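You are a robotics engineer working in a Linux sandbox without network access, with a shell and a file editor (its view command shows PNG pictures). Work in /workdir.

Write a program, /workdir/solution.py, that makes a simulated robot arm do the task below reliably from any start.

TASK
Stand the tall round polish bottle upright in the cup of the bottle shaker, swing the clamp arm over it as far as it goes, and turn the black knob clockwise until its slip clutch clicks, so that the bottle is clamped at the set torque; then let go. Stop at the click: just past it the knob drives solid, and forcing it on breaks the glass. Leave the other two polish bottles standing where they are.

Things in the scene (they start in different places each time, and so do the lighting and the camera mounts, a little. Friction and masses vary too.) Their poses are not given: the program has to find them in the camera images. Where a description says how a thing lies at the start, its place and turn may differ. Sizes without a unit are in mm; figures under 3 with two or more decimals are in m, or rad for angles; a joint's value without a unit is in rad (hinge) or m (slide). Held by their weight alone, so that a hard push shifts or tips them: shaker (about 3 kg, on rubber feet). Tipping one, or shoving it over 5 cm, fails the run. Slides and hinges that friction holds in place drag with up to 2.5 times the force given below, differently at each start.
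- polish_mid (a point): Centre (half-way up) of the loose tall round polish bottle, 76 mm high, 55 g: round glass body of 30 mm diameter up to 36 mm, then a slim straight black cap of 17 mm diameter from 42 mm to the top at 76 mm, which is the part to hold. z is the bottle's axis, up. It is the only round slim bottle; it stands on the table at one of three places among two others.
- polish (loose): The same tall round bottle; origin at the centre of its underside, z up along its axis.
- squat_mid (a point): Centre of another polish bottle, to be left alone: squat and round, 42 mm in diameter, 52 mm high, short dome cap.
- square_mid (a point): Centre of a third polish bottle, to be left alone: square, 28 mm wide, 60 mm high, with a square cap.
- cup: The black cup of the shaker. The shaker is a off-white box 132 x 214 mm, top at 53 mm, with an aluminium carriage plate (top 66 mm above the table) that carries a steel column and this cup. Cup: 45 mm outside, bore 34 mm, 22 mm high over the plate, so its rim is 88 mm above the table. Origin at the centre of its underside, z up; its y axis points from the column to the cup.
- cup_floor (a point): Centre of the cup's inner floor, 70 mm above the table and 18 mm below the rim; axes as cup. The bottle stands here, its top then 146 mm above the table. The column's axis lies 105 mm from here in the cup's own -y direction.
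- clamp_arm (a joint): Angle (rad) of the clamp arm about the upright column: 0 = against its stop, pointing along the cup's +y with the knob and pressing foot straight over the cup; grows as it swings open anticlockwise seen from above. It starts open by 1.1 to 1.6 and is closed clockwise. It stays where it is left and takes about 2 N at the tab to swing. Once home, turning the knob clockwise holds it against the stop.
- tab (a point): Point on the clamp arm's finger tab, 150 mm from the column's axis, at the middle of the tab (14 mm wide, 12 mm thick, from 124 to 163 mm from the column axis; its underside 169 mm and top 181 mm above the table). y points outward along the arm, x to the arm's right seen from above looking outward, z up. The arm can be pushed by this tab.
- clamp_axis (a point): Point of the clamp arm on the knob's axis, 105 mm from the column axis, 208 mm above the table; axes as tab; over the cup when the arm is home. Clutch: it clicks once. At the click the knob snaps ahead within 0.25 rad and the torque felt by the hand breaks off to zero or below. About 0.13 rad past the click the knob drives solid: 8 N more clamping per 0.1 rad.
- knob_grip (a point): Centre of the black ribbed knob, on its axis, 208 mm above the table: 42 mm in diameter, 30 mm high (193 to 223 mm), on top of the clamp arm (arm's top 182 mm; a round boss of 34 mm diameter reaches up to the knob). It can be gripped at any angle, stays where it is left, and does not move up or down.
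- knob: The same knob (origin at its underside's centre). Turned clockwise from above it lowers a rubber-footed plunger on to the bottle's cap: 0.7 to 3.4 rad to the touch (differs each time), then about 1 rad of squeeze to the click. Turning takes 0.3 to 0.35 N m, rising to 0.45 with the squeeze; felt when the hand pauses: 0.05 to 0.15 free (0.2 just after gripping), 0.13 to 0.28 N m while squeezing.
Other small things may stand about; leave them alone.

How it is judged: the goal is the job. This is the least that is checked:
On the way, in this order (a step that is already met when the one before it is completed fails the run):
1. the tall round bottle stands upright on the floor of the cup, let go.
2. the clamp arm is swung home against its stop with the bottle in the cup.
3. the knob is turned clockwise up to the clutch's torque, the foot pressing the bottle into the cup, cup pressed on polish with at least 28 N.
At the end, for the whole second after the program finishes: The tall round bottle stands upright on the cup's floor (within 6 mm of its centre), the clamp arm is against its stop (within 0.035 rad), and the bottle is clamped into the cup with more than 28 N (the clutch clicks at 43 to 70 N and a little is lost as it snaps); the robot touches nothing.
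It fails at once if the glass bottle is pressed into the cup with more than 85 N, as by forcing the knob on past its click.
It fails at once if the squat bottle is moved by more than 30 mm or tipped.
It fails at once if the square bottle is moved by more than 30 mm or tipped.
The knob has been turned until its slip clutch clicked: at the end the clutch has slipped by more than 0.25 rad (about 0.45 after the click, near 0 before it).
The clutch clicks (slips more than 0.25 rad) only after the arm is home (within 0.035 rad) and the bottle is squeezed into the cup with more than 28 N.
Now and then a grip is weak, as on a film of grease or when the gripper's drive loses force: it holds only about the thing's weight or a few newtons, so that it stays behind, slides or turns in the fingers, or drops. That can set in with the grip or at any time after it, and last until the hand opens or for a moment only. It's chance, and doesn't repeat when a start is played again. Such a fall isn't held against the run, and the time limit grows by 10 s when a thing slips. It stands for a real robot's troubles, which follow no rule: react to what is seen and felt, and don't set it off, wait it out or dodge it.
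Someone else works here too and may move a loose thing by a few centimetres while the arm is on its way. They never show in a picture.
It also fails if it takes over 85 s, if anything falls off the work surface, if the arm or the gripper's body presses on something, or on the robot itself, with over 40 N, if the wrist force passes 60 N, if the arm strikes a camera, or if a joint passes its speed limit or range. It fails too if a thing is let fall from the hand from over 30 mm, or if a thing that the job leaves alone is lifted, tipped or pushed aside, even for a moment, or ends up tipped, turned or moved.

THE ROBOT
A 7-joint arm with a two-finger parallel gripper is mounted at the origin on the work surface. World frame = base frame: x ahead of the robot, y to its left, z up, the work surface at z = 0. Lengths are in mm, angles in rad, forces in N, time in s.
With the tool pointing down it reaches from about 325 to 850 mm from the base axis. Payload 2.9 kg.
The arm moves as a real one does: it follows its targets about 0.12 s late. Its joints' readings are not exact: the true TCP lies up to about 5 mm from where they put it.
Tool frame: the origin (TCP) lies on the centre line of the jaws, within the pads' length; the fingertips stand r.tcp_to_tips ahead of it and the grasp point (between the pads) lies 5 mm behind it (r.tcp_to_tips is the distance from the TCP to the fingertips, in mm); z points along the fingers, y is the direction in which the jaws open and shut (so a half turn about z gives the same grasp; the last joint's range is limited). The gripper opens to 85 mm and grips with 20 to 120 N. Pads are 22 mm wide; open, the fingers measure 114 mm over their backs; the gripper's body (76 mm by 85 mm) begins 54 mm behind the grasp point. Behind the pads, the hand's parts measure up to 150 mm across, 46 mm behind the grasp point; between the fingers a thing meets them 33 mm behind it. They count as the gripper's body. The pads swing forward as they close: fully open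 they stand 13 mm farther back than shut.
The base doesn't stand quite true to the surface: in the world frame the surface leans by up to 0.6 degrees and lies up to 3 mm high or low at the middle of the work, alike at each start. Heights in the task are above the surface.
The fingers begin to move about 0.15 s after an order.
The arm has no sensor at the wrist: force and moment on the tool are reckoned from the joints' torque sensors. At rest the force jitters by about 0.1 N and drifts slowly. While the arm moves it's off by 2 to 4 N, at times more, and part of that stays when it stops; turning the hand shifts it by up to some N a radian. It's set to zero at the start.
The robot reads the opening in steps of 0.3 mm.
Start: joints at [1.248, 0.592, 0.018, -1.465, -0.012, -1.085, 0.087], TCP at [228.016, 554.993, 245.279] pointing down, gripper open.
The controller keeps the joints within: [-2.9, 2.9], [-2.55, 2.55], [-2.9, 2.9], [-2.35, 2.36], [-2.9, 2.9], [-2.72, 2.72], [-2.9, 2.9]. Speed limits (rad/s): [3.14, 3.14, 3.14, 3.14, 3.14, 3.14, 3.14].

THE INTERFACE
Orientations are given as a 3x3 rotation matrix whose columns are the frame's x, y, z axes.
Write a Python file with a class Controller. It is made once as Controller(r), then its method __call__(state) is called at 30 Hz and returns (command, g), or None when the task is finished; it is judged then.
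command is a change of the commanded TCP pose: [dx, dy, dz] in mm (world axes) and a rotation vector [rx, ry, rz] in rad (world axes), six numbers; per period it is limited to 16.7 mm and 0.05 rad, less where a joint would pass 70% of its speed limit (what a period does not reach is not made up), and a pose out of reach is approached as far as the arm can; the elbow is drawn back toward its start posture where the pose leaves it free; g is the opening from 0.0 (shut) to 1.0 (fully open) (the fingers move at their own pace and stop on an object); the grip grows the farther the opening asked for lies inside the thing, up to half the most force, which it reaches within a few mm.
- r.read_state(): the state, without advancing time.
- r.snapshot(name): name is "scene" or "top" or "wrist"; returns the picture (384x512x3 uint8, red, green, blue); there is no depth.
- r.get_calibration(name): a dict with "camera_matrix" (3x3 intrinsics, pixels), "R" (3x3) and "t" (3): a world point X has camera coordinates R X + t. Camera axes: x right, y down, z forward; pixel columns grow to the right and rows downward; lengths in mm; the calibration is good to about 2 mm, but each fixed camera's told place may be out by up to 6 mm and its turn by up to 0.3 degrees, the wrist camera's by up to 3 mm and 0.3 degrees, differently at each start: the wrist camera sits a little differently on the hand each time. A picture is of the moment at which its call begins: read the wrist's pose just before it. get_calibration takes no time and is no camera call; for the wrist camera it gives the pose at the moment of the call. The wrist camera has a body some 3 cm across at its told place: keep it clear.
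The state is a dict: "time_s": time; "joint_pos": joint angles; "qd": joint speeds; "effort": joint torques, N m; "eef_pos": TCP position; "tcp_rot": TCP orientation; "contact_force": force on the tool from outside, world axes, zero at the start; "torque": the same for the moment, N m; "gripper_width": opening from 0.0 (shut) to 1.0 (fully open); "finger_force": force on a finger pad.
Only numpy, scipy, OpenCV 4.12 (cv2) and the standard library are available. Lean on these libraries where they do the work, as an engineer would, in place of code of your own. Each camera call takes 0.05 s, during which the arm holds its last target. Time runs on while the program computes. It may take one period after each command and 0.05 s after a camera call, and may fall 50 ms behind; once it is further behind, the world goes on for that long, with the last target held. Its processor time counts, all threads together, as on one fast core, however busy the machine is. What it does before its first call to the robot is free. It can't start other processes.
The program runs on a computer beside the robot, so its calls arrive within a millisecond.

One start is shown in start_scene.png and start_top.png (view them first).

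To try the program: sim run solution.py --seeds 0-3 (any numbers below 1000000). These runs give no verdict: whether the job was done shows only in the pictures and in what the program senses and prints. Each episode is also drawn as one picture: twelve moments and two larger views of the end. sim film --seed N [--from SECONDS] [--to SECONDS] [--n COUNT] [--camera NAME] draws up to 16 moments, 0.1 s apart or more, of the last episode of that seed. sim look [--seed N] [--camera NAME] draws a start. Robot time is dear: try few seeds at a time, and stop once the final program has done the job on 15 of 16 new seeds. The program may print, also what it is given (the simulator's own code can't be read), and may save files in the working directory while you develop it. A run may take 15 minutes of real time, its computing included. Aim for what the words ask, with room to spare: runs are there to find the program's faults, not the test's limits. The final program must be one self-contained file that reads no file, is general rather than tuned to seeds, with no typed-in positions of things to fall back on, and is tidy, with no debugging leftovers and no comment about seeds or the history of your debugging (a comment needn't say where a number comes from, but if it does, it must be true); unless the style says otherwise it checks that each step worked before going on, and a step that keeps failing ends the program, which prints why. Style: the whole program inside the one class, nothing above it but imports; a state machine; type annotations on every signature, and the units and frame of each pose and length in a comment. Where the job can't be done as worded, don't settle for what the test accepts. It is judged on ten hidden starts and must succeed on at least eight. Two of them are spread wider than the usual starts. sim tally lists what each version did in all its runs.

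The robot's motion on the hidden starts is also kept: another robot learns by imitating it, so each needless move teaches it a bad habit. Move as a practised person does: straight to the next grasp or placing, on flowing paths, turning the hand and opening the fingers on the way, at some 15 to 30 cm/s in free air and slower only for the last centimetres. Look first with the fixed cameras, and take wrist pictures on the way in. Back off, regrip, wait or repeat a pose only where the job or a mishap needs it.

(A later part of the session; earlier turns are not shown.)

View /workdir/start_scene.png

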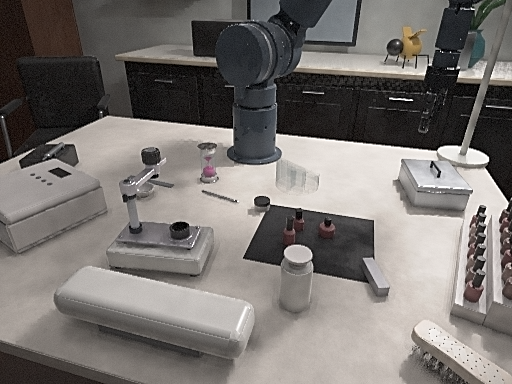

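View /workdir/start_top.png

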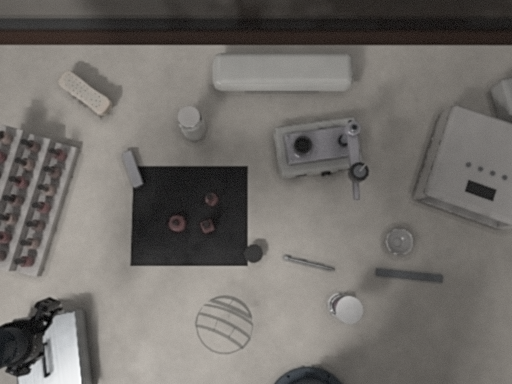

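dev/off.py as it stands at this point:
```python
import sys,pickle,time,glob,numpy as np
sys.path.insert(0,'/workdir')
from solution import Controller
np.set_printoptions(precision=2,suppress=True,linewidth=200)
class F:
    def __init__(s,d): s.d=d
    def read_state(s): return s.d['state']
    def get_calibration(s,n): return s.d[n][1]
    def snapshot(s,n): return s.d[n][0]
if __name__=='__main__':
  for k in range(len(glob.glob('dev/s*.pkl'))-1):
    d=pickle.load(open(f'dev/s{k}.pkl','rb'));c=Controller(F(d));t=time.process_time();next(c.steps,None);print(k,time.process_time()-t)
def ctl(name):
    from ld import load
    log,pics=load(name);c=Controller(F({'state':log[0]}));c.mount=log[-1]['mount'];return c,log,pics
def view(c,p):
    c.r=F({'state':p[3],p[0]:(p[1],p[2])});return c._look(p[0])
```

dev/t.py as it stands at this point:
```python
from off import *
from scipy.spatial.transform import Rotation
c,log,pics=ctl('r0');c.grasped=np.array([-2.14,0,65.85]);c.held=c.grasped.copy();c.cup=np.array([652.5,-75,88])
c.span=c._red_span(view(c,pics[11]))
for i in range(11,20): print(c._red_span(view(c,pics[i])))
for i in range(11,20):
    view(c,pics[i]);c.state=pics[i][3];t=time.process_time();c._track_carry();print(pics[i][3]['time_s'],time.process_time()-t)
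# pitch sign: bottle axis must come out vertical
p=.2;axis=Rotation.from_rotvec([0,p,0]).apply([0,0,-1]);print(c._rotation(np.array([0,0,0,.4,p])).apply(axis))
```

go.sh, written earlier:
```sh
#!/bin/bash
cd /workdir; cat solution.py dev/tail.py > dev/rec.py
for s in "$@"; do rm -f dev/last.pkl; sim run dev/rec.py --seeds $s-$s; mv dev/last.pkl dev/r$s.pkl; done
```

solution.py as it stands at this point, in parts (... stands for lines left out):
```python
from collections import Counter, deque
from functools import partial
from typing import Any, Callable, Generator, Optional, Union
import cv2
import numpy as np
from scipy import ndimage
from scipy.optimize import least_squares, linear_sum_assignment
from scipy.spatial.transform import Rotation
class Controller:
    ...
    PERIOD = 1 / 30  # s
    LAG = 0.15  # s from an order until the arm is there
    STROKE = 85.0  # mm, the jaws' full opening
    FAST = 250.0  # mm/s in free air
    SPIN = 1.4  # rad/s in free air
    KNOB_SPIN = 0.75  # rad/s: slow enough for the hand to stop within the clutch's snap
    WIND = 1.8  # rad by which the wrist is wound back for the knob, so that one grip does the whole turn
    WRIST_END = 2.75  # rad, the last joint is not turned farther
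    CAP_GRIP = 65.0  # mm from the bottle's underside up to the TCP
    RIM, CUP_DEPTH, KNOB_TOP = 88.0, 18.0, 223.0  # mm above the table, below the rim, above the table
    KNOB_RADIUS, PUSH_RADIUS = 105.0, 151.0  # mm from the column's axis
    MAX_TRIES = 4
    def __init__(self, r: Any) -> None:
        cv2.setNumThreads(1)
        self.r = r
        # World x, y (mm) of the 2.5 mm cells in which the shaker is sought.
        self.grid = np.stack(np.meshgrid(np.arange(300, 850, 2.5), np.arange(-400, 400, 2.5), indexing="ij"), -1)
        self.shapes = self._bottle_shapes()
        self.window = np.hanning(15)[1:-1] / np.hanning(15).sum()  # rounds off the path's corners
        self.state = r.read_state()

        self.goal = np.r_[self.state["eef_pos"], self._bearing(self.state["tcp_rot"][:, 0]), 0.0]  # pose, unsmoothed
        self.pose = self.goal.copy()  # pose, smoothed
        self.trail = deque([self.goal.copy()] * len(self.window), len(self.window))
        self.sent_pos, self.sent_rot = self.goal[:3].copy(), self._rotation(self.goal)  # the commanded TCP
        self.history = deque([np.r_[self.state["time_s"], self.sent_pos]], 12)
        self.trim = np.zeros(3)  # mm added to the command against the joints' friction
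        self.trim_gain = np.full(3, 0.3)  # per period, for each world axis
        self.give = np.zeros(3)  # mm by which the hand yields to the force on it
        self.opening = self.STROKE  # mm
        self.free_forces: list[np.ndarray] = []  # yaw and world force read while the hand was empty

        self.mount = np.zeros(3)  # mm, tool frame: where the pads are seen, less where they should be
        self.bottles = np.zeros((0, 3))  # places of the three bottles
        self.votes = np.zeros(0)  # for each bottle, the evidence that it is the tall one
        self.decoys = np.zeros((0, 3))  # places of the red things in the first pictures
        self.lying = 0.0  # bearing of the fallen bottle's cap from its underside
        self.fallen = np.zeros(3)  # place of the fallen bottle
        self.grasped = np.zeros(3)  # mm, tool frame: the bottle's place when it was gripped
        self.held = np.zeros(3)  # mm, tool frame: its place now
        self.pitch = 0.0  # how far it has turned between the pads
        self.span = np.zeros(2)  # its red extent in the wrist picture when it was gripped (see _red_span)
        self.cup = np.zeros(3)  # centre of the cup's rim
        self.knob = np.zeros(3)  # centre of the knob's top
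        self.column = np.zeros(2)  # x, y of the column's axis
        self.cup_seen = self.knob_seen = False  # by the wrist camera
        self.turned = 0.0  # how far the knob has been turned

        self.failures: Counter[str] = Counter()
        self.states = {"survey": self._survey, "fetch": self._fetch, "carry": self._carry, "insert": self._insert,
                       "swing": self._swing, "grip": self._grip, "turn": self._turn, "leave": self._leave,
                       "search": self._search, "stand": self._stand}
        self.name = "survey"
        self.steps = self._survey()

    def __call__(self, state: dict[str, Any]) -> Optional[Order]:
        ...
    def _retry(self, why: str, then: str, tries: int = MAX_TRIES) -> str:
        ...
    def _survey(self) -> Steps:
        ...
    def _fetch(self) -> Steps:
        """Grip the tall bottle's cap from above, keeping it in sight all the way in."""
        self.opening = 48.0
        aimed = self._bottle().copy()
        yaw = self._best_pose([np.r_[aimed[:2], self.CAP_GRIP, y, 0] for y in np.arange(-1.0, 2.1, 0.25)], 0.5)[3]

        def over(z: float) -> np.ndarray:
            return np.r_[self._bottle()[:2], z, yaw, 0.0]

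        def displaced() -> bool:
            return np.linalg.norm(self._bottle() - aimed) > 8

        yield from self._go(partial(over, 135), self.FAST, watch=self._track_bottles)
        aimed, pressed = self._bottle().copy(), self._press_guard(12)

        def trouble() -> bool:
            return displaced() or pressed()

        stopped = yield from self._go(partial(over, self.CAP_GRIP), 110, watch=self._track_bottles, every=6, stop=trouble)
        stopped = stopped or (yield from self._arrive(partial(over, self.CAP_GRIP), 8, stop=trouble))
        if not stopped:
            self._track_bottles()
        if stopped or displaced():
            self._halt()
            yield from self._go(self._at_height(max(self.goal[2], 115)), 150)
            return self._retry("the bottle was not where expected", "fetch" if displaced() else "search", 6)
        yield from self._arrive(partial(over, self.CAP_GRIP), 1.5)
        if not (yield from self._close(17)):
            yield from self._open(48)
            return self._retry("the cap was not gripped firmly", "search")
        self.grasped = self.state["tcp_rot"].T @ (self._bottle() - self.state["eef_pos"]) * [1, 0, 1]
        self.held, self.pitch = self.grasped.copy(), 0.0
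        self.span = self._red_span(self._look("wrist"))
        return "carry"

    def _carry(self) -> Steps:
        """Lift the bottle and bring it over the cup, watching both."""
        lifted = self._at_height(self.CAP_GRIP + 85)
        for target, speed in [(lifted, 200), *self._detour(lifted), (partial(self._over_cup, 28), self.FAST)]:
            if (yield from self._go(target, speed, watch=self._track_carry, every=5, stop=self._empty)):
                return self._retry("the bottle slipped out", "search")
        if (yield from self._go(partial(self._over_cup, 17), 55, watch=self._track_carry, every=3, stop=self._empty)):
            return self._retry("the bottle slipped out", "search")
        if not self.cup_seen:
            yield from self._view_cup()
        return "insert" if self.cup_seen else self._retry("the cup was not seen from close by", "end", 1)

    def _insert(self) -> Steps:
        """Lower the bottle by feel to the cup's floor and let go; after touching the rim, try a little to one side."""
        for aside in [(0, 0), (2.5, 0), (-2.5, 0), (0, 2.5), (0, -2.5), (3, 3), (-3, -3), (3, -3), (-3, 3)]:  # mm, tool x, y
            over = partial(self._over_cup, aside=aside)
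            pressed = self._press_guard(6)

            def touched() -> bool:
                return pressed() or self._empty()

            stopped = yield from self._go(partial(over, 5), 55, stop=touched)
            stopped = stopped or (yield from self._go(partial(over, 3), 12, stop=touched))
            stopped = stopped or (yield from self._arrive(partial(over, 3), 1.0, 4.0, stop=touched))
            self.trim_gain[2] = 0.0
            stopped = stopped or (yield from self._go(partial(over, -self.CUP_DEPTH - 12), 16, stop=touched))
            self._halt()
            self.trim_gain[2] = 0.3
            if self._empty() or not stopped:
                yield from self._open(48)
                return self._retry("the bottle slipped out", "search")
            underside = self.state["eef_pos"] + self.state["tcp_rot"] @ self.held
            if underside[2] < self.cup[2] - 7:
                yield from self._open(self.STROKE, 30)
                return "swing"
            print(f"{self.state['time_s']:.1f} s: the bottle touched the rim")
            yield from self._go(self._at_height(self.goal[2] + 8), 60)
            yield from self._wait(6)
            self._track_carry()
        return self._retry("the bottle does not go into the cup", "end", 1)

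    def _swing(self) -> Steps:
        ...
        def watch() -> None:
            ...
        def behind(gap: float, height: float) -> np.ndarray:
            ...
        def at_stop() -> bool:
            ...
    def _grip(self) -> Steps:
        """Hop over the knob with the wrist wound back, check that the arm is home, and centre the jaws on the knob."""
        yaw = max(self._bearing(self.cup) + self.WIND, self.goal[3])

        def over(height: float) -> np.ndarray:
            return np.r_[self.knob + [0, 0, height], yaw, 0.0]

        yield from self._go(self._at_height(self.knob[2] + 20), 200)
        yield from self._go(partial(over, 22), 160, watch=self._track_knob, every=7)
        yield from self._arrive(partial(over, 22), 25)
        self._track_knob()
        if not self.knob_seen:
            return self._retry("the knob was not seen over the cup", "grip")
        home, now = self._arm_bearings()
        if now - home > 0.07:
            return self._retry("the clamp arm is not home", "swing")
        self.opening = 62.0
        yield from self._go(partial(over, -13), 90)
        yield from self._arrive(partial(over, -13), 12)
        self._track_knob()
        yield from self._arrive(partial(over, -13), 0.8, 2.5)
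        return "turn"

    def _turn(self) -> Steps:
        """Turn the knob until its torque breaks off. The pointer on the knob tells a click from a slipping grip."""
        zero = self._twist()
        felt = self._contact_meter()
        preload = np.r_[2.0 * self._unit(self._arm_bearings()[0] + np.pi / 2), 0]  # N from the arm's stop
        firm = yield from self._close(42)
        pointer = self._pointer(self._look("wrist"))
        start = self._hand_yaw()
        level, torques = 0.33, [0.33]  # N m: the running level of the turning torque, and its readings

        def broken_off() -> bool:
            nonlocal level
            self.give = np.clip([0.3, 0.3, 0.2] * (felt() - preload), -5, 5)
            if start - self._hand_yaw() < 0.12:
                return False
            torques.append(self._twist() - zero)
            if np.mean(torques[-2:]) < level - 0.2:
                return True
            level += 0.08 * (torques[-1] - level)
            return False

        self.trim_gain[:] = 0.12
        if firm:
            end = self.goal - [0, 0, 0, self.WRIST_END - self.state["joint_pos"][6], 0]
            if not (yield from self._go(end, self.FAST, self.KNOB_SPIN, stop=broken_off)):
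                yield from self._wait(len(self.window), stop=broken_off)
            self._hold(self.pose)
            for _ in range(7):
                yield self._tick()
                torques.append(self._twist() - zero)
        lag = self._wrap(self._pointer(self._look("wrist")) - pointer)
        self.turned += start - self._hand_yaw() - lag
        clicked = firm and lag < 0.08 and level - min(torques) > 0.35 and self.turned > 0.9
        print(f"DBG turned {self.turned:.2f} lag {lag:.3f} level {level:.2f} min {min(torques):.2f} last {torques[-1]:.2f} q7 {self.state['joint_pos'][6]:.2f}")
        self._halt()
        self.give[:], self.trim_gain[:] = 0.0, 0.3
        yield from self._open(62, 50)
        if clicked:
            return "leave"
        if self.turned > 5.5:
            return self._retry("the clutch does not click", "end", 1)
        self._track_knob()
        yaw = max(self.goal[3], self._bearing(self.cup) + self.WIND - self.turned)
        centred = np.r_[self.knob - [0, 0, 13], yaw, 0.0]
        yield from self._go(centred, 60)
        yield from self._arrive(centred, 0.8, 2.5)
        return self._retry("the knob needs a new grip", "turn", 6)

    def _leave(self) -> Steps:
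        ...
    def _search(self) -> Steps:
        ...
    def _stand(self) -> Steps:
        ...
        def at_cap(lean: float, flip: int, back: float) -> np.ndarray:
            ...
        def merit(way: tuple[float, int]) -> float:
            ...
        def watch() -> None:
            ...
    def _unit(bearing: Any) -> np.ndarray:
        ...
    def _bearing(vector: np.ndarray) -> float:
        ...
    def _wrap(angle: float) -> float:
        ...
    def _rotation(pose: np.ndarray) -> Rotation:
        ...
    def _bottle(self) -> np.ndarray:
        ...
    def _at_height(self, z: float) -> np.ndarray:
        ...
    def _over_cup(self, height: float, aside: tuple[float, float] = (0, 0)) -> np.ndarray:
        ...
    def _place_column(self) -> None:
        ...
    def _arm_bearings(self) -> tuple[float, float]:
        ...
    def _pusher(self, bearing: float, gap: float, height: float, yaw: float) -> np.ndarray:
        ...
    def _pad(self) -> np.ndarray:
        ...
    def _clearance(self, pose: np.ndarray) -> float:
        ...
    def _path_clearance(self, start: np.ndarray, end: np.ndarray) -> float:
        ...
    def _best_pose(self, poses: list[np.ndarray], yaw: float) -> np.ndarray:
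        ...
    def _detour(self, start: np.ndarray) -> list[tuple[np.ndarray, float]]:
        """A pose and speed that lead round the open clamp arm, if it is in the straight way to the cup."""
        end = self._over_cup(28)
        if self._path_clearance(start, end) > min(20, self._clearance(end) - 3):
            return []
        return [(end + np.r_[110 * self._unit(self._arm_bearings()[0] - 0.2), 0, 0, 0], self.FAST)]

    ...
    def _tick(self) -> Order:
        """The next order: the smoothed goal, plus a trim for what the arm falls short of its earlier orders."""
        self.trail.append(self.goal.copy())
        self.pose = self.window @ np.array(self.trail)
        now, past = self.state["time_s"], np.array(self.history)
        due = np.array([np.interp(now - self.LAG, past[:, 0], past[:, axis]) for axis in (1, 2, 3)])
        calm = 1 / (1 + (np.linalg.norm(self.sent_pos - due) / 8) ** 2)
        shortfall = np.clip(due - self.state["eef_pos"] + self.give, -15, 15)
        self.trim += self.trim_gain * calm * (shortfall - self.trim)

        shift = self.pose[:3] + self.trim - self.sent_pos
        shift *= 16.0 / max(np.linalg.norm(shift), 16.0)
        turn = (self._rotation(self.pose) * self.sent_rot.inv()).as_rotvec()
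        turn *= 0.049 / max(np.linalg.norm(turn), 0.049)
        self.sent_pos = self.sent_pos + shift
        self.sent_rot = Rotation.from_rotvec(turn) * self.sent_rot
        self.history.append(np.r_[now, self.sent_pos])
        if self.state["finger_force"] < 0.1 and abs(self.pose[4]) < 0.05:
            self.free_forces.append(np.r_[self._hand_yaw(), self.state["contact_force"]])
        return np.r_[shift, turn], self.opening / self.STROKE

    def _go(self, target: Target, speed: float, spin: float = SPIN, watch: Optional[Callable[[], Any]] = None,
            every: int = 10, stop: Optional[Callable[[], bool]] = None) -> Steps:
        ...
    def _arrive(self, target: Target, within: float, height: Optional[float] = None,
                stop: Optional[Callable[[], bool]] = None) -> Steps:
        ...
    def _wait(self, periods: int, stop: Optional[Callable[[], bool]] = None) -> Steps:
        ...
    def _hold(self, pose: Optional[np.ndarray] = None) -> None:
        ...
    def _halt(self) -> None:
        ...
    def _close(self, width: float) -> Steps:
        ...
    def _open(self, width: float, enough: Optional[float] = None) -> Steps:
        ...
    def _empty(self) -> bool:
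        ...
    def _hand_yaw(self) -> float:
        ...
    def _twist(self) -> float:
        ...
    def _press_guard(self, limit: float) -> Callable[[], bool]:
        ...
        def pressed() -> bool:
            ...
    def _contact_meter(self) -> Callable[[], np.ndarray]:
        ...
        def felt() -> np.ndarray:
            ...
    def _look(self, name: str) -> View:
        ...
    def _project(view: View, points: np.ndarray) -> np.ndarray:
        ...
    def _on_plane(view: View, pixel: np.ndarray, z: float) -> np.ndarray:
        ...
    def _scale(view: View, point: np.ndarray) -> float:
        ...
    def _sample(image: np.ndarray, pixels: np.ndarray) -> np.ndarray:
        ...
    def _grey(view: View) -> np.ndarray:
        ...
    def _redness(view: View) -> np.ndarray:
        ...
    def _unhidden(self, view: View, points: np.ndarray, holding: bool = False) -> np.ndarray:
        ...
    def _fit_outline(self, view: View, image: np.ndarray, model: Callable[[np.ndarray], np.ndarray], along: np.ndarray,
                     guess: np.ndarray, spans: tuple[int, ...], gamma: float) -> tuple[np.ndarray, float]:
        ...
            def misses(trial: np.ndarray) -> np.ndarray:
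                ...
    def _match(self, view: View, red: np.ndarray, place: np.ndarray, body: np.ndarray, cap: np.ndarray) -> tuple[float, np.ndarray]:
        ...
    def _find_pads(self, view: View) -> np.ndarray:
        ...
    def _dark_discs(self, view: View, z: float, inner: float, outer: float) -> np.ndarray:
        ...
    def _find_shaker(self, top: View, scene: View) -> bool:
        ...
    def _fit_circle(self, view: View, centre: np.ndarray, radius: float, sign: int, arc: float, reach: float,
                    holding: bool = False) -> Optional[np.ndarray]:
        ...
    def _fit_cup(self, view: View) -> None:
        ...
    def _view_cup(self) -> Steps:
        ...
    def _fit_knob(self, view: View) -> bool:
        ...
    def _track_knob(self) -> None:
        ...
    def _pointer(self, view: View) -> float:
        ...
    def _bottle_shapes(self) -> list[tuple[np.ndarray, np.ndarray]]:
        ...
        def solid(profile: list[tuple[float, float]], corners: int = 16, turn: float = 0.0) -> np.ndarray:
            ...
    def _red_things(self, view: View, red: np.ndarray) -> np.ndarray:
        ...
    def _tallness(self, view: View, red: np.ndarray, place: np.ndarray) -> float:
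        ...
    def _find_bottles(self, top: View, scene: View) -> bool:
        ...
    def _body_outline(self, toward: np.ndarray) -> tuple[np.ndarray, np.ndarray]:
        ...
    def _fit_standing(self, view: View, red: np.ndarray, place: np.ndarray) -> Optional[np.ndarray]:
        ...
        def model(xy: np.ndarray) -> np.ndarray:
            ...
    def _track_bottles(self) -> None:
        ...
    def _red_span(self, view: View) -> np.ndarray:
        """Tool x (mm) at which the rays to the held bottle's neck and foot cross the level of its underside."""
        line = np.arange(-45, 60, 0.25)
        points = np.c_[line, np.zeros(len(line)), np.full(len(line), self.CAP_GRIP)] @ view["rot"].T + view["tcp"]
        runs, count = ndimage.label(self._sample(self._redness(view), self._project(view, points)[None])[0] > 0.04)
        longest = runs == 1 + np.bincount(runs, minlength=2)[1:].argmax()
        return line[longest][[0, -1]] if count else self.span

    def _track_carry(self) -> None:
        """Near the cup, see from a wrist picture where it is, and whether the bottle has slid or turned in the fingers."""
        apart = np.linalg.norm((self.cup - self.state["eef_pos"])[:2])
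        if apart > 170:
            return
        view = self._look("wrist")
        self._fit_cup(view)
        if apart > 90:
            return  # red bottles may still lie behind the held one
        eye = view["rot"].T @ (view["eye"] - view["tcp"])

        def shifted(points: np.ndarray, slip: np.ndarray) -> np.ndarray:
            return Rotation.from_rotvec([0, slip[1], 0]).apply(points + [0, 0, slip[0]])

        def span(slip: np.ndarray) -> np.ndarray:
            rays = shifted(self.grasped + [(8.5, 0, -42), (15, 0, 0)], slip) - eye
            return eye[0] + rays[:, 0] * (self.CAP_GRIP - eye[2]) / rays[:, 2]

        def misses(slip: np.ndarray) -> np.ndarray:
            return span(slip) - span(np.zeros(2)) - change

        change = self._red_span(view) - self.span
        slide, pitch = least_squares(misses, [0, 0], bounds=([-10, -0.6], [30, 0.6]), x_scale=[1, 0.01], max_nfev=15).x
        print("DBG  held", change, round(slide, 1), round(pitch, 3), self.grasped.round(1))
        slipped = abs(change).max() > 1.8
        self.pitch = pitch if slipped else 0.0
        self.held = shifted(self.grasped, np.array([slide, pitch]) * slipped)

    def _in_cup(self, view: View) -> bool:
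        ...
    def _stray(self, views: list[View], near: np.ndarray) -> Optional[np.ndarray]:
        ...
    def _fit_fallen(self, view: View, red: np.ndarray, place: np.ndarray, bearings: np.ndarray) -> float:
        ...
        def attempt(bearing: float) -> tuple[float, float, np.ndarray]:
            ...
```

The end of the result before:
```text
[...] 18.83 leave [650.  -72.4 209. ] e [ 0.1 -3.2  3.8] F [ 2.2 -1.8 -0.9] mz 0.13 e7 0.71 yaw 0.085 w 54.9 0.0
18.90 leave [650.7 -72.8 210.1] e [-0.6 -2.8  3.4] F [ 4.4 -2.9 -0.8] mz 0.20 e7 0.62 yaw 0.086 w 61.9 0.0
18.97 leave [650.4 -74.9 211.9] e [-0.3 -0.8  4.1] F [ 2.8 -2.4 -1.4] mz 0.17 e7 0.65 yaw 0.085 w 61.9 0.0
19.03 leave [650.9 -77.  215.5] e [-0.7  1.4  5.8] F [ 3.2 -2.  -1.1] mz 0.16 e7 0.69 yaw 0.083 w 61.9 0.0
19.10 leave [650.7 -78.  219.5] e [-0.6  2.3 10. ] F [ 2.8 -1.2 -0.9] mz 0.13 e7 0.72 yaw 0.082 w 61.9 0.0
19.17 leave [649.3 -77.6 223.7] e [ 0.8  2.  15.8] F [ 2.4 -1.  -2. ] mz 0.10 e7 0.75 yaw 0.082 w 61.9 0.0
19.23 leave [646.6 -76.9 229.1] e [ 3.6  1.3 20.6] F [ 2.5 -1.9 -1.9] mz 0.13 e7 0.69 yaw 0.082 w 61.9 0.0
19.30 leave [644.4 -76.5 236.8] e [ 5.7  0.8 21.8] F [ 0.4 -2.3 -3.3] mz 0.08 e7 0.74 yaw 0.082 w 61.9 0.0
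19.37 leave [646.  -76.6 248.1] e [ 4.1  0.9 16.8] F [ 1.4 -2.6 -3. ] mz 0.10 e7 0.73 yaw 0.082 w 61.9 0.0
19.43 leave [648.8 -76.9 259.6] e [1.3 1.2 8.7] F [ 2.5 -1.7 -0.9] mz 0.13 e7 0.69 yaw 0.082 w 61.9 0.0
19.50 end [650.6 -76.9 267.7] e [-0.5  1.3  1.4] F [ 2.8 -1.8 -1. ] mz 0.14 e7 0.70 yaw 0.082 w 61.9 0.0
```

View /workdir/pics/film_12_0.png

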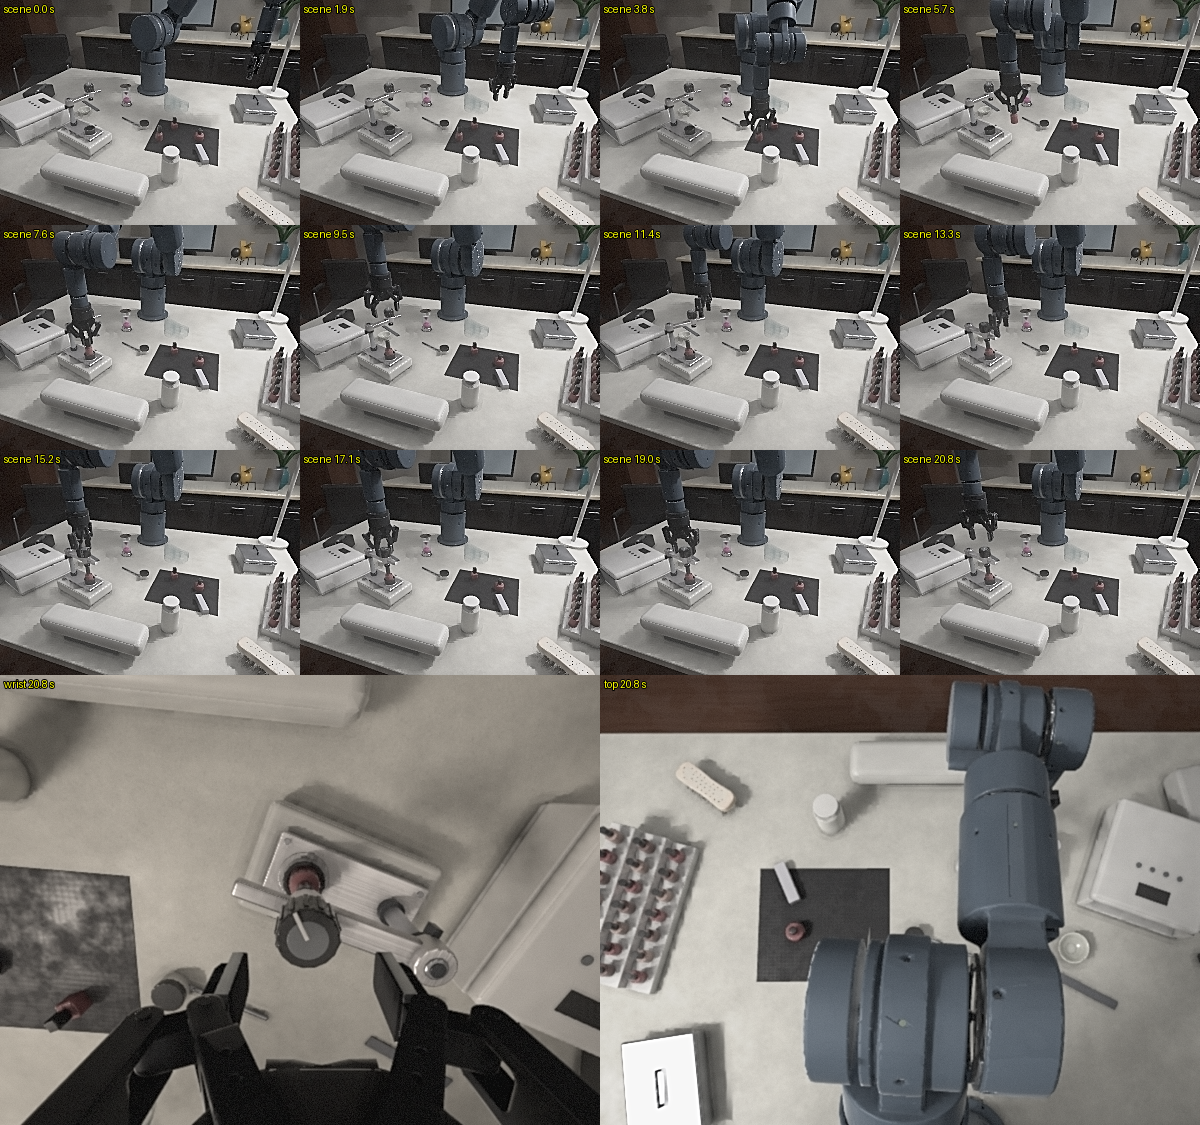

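```bash
cd /workdir; python3 - <<'E'
s=open('solution.py').read()
s=s.replace('''        runs, count = ndimage.label(self._sample(self._redness(view), self._project(view, points)[None])[0] > 0.04)
''','''        red = self._sample(self._redness(view), self._project(view, points)[None])[0]
        runs, count = ndimage.label(red > max(0.25 * red.max(), 0.025))
''')
s=s.replace('abs(change).max() > 1.8','abs(change).max() > 2.5')
s=s.replace('self._over_cup, 28)','self._over_cup, 36)').replace('self._over_cup(28)','self._over_cup(36)').replace('self._over_cup, 17), 55','self._over_cup, 20), 70')
s=s.replace('partial(over, 5), 55','partial(over, 8), 55').replace('partial(over, 3), 12','partial(over, 5), 16').replace('partial(over, 3), 1.0, 4.0','partial(over, 5), 1.2, 5.0').replace('self.goal[2] + 8), 60','self.goal[2] + 9), 60')
s=s.replace('zero = self._twist()','zero = np.mean([sample[4] for sample in self.free_forces[-10:]])')
s=s.replace('np.r_[self._hand_yaw(), self.state["contact_force"]]','np.r_[self._hand_yaw(), self.state["contact_force"], self._twist()]').replace('# yaw and world force read while','# yaw, world force and twist read while')
s=s.replace('level, torques = 0.33, [0.33]','level, torques = 0.3, [0.3]')
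s=s.replace('''            if underside[2] < self.cup[2] - 7:
''','''            print("DBG floor", (underside - self.cup).round(1), self.cup.round(1), self.state["contact_force"].round(1))
            if underside[2] < self.cup[2] - 7:
''').replace('''        self._halt()
        self.goal[:2] += 1.5''','''        print("DBG stop", stopped, round(np.median(drags), 2), round(float((self.state["eef_pos"] - self._pusher(home, 0, 0, yaw)[:3])[:2] @ self._unit(home + np.pi / 2)), 1), round(home, 2), round(start - home, 2))
        self._halt()
        self.goal[:2] += 1.5''').replace('''        if now - home > 0.07:''','''        print("DBG home", round(now - home, 3))
        if now - home > 0.07:''')
open('solution.py','w').write(s)
E
dev/go.sh 1 2 3 4 > dev/o.txt; grep -v "DBG  circle\|DBG  bottle\|1 run\|printed" dev/o.txt
```

```text
seed 1: ran (8.86 s, 0.12 s of it while the program computed)
  peaks (forces smoothed over 0.04 s; joint_speed as a share of its limit): {'wrist_N': 4.21, 'joint_speed': 0.22}
    DBG mount [-1.62568715 -3.26837265 -0.50062178] 1.0
    DBG bottles [[424.0, 253.0], [481.0, 381.0], [579.0, 278.0]] [-0.06   0.026  0.003]
    DBG shaker [625. -10.  88.] [ 547.5 -107.5  223. ] 1.7340584 (1.8350934989319903, 3.104879495740115)
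    DBG  held [ 1.75 -1.  ] 5.0 -0.042 [-0.4 -0.  63.5]
    DBG  held [ 1.5 -1. ] 4.3 -0.039 [-0.4 -0.  63.5]
    DBG  held [ 1.25 -1.25] 4.0 -0.041 [-0.4 -0.  63.5]
    7.6 s: the cup was not seen from close by; giving up
seed 1 drawn, picture: /workdir/pics/film_13_1.png
seed 2: ran (9.12 s, 0.18 s of it while the program computed)
  peaks (forces smoothed over 0.04 s; joint_speed as a share of its limit): {'wrist_N': 16.38, 'joint_speed': 0.15}; upsets: ['polish was moved 19 mm at 2.1 s']
    DBG mount [-2.67742888 -0.86952425  0.30122281] 1.0
    DBG bottles [[442.0, 193.0], [408.0, 323.0], [595.0, 371.0]] [-0.054 -0.018  0.03 ]
    DBG shaker [595.  -22.5  88. ] [472.5 -82.5 223. ] 1.4830014 (1.3192597989336843, 2.7332349971578953)
    DBG  held [0.   0.25] -0.2 0.005 [-0.7 -0.  63.9]
    DBG  held [0. 0.] 0.0 0.0 [-0.7 -0.  63.9]
    7.8 s: the cup was not seen from close by; giving up
seed 2 drawn, picture: /workdir/pics/film_14_2.png
seed 3: ran (21.8 s, 0.07 s of it while the program computed)
  peaks (forces smoothed over 0.04 s; joint_speed as a share of its limit): {'wrist_N': 22.6, 'joint_speed': 0.33}; upsets: ['polish was moved 25 mm at 0.7 s']
    DBG mount [-0.2217576  -1.18715478 -1.38965056] 0.95
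    DBG bottles [[466.0, 216.0], [554.0, 278.0], [345.0, 390.0]] [-0.055 -0.007  0.024]
    DBG shaker [642.5  17.5  88. ] [550. -50. 223.] 1.3328574 (1.6244688199248691, 2.7779266766119384)
    DBG  held [0.5  0.25] 0.9 -0.001 [-0.3 -0.  63.6]
    DBG  held [0.25 0.  ] 0.5 -0.003 [-0.3 -0.  63.6]
    DBG floor [ -0.3  -0.8 -16.4] [644.3  19.3  85.5] [-4.9  4.6 15.5]
    DBG  in cup 0.92 [0.5 0.8 0. ]
    DBG stop True 1.53 3.2 1.59 1.15
    DBG home 0.015
    DBG turned 2.88 lag 0.048 level 0.26 min -0.39 last -0.34 q7 1.07
    done: the clutch clicked after 2.9 rad
seed 3 drawn, picture: /workdir/pics/film_15_3.png
seed 4: ran (8.61 s, 0.11 s of it while the program computed)
  peaks (forces smoothed over 0.04 s; joint_speed as a share of its limit): {'wrist_N': 12.51, 'joint_speed': 0.15}
    DBG mount [ 0.06936037 -1.17791323  2.24458291] 0.9333333333333333
    DBG bottles [[435.0, 358.0], [429.0, 241.0], [585.0, 400.0]] [-0.056 -0.012  0.028]
    DBG shaker [605.   97.5  88. ] [482.5  37.5 223. ] 1.7646136 (1.3192597989336843, 2.7332349971578953)
    DBG  held [-0.25  0.5 ] -0.9 0.014 [-0.8  0.  63.8]
    DBG  held [0. 0.] 0.0 0.0 [-0.8  0.  63.8]
    7.3 s: the cup was not seen from close by; giving up
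seed 4 drawn, picture: /workdir/pics/film_16_4.png
```

```bash
cd /workdir; grep "^seed.*ran\|circle\|DBG  bottle" dev/o.txt | cut -c1-110; cat > dev/t.py <<'E'
from off import *
import cv2
L=[]
for n in (1,2,4):
    c,log,pics=ctl(f'r{n}');L.append(np.hstack([p[1][...,::-1] for p in pics[-4:]]))
cv2.imwrite('dev/m.png',np.vstack(L))
E
python3 dev/t.py
```

View /workdir/dev/m.png

```text
seed 1: ran (8.86 s, 0.12 s of it while the program computed)
    DBG  bottle [490.1 373.1] 0.87 [-0.06  0.07  0.  ] [229.7 553.8 239.3]
    DBG  bottle [490.5 373.2] 0.88 [-0.12  0.12  0.  ] [293.7 511.3 223. ]
    DBG  bottle [490.8 373.3] 0.71 [-0.18  0.16  0.  ] [356.5 466.1 191.1]
    DBG  bottle [490.5 373.9] 0.87 [-0.18  0.16  0.  ] [417.3 417.2 161.5]
    DBG  bottle [489.3 374. ] 0.6 [-0.18  0.16 -0.05] [464.8 390.  145.6]
    DBG  bottle [489.5 374.7] 0.87 [-0.18  0.16 -0.11] [491.  373.7 129.4]
    DBG  bottle [489.1 374.7] 0.85 [-0.18  0.16 -0.17] [495.8 379.7 110.3]
    DBG  bottle [489.2 374.6] 0.9 [-0.18  0.16 -0.17] [489.4 373.6  70.8]
seed 2: ran (9.12 s, 0.18 s of it while the program computed)
    DBG  bottle [594.7 366.7] 0.61 [-0.05 -0.16  0.08] [367.3 479.3 199.5]
    DBG  bottle [594.2 367.6] 0.58 [-0.05 -0.16  0.14] [440.9 447.  179.9]
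    DBG  bottle [610.  359.2] 0.58 [-0.05 -0.16  0.19] [517.8 410.4 160.5]
    DBG  bottle [608.8 360.3] 0.75 [-0.05 -0.16  0.19] [586.  374.3 140.5]
    DBG  bottle [607.8 361.1] 0.71 [-0.05 -0.16  0.19] [608.4 360.8 128.2]
    DBG  bottle [607.7 361.2] 0.67 [-0.05 -0.16  0.19] [614.1 362.6 111.1]
    DBG  bottle [607.5 360.9] 0.65 [-0.05 -0.16  0.19] [608.2 360.2  70.7]
seed 3: ran (21.8 s, 0.07 s of it while the program computed)
    DBG  bottle [341.1 398.8] 0.67 [-0.11 -0.01  0.06] [229.3 553.7 238.4]
    DBG  bottle [328.8 420.6] 0.63 [-0.11 -0.01  0.11] [270.3 497.6 209.9]
    DBG  bottle [329.4 421.1] 0.63 [-0.11 -0.01  0.15] [313.  442.1 165.8]
    DBG  bottle [329.7 421. ] 0.63 [-0.11 -0.01  0.15] [328.6 424.  133.1]
    DBG  bottle [329.8 420.8] 0.58 [-0.11 -0.01  0.15] [332.7 417.3 107.2]
    DBG  bottle [329.8 420.7] 0.6 [-0.11 -0.01  0.15] [328.8 420.7  70.3]
    DBG  circle 22.5 [644.3  19.3  85.5] 0.83 [555.7 126.4 182.4]
    DBG  circle 22.5 [644.1  20.4  86.4] 0.75 [581.2  94.6 184.7]
    DBG  circle 22.5 [643.8  25.1  94.5] 0.65 [608.   62.8 185.8]
    DBG  circle 13.0 [549.3 -45.2 223.6] 0.96 [564.5 -18.4 240.6]
    DBG  circle 13.0 [550.1 -45.3 224.3] 0.95 [474.4 -62.1 245.4]
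    DBG  circle 13.0 [549.9 -45.4 224.9] 0.96 [451.1 -71.7 239.3]
    DBG  circle 13.0 [642.7  21.3 224.9] 0.98 [624.9  27.9 248.4]
    DBG  circle 13.0 [642.5  21.5 225. ] 0.96 [644.5  19.  220.4]
    DBG  circle 13.0 [642.6  21.3 225.1] 0.9 [642.2  21.9 211.8]
    DBG  circle 13.0 [642.   22.2 225.1] 0.96 [643.3  21.7 212.1]
    DBG  circle 13.0 [642.1  22.7 223.9] 0.96 [644.1  20.3 267.6]
seed 4: ran (8.61 s, 0.11 s of it while the program computed)
    DBG  bottle [594.6 403.9] 0.79 [-0.18 -0.01  0.07] [372.6 490.9 199.7]
    DBG  bottle [594.4 403.9] 0.81 [-0.18 -0.01  0.1 ] [448.  460.9 178.1]
    DBG  bottle [592.7 404.5] 0.87 [-0.18 -0.01  0.14] [524.4 433.5 157. ]
    DBG  bottle [591.7 405.4] 0.94 [-0.18 -0.01  0.18] [566.5 417.3 143.7]
    DBG  bottle [591.7 405.7] 0.96 [-0.18 -0.01  0.18] [590.5 404.8 127.8]
    DBG  bottle [591.5 405.5] 0.98 [-0.18 -0.01  0.18] [595.9 407.5 110.8]
    DBG  bottle [591.7 405.2] 0.85 [-0.18 -0.01  0.18] [591.6 404.6  70.4]
```

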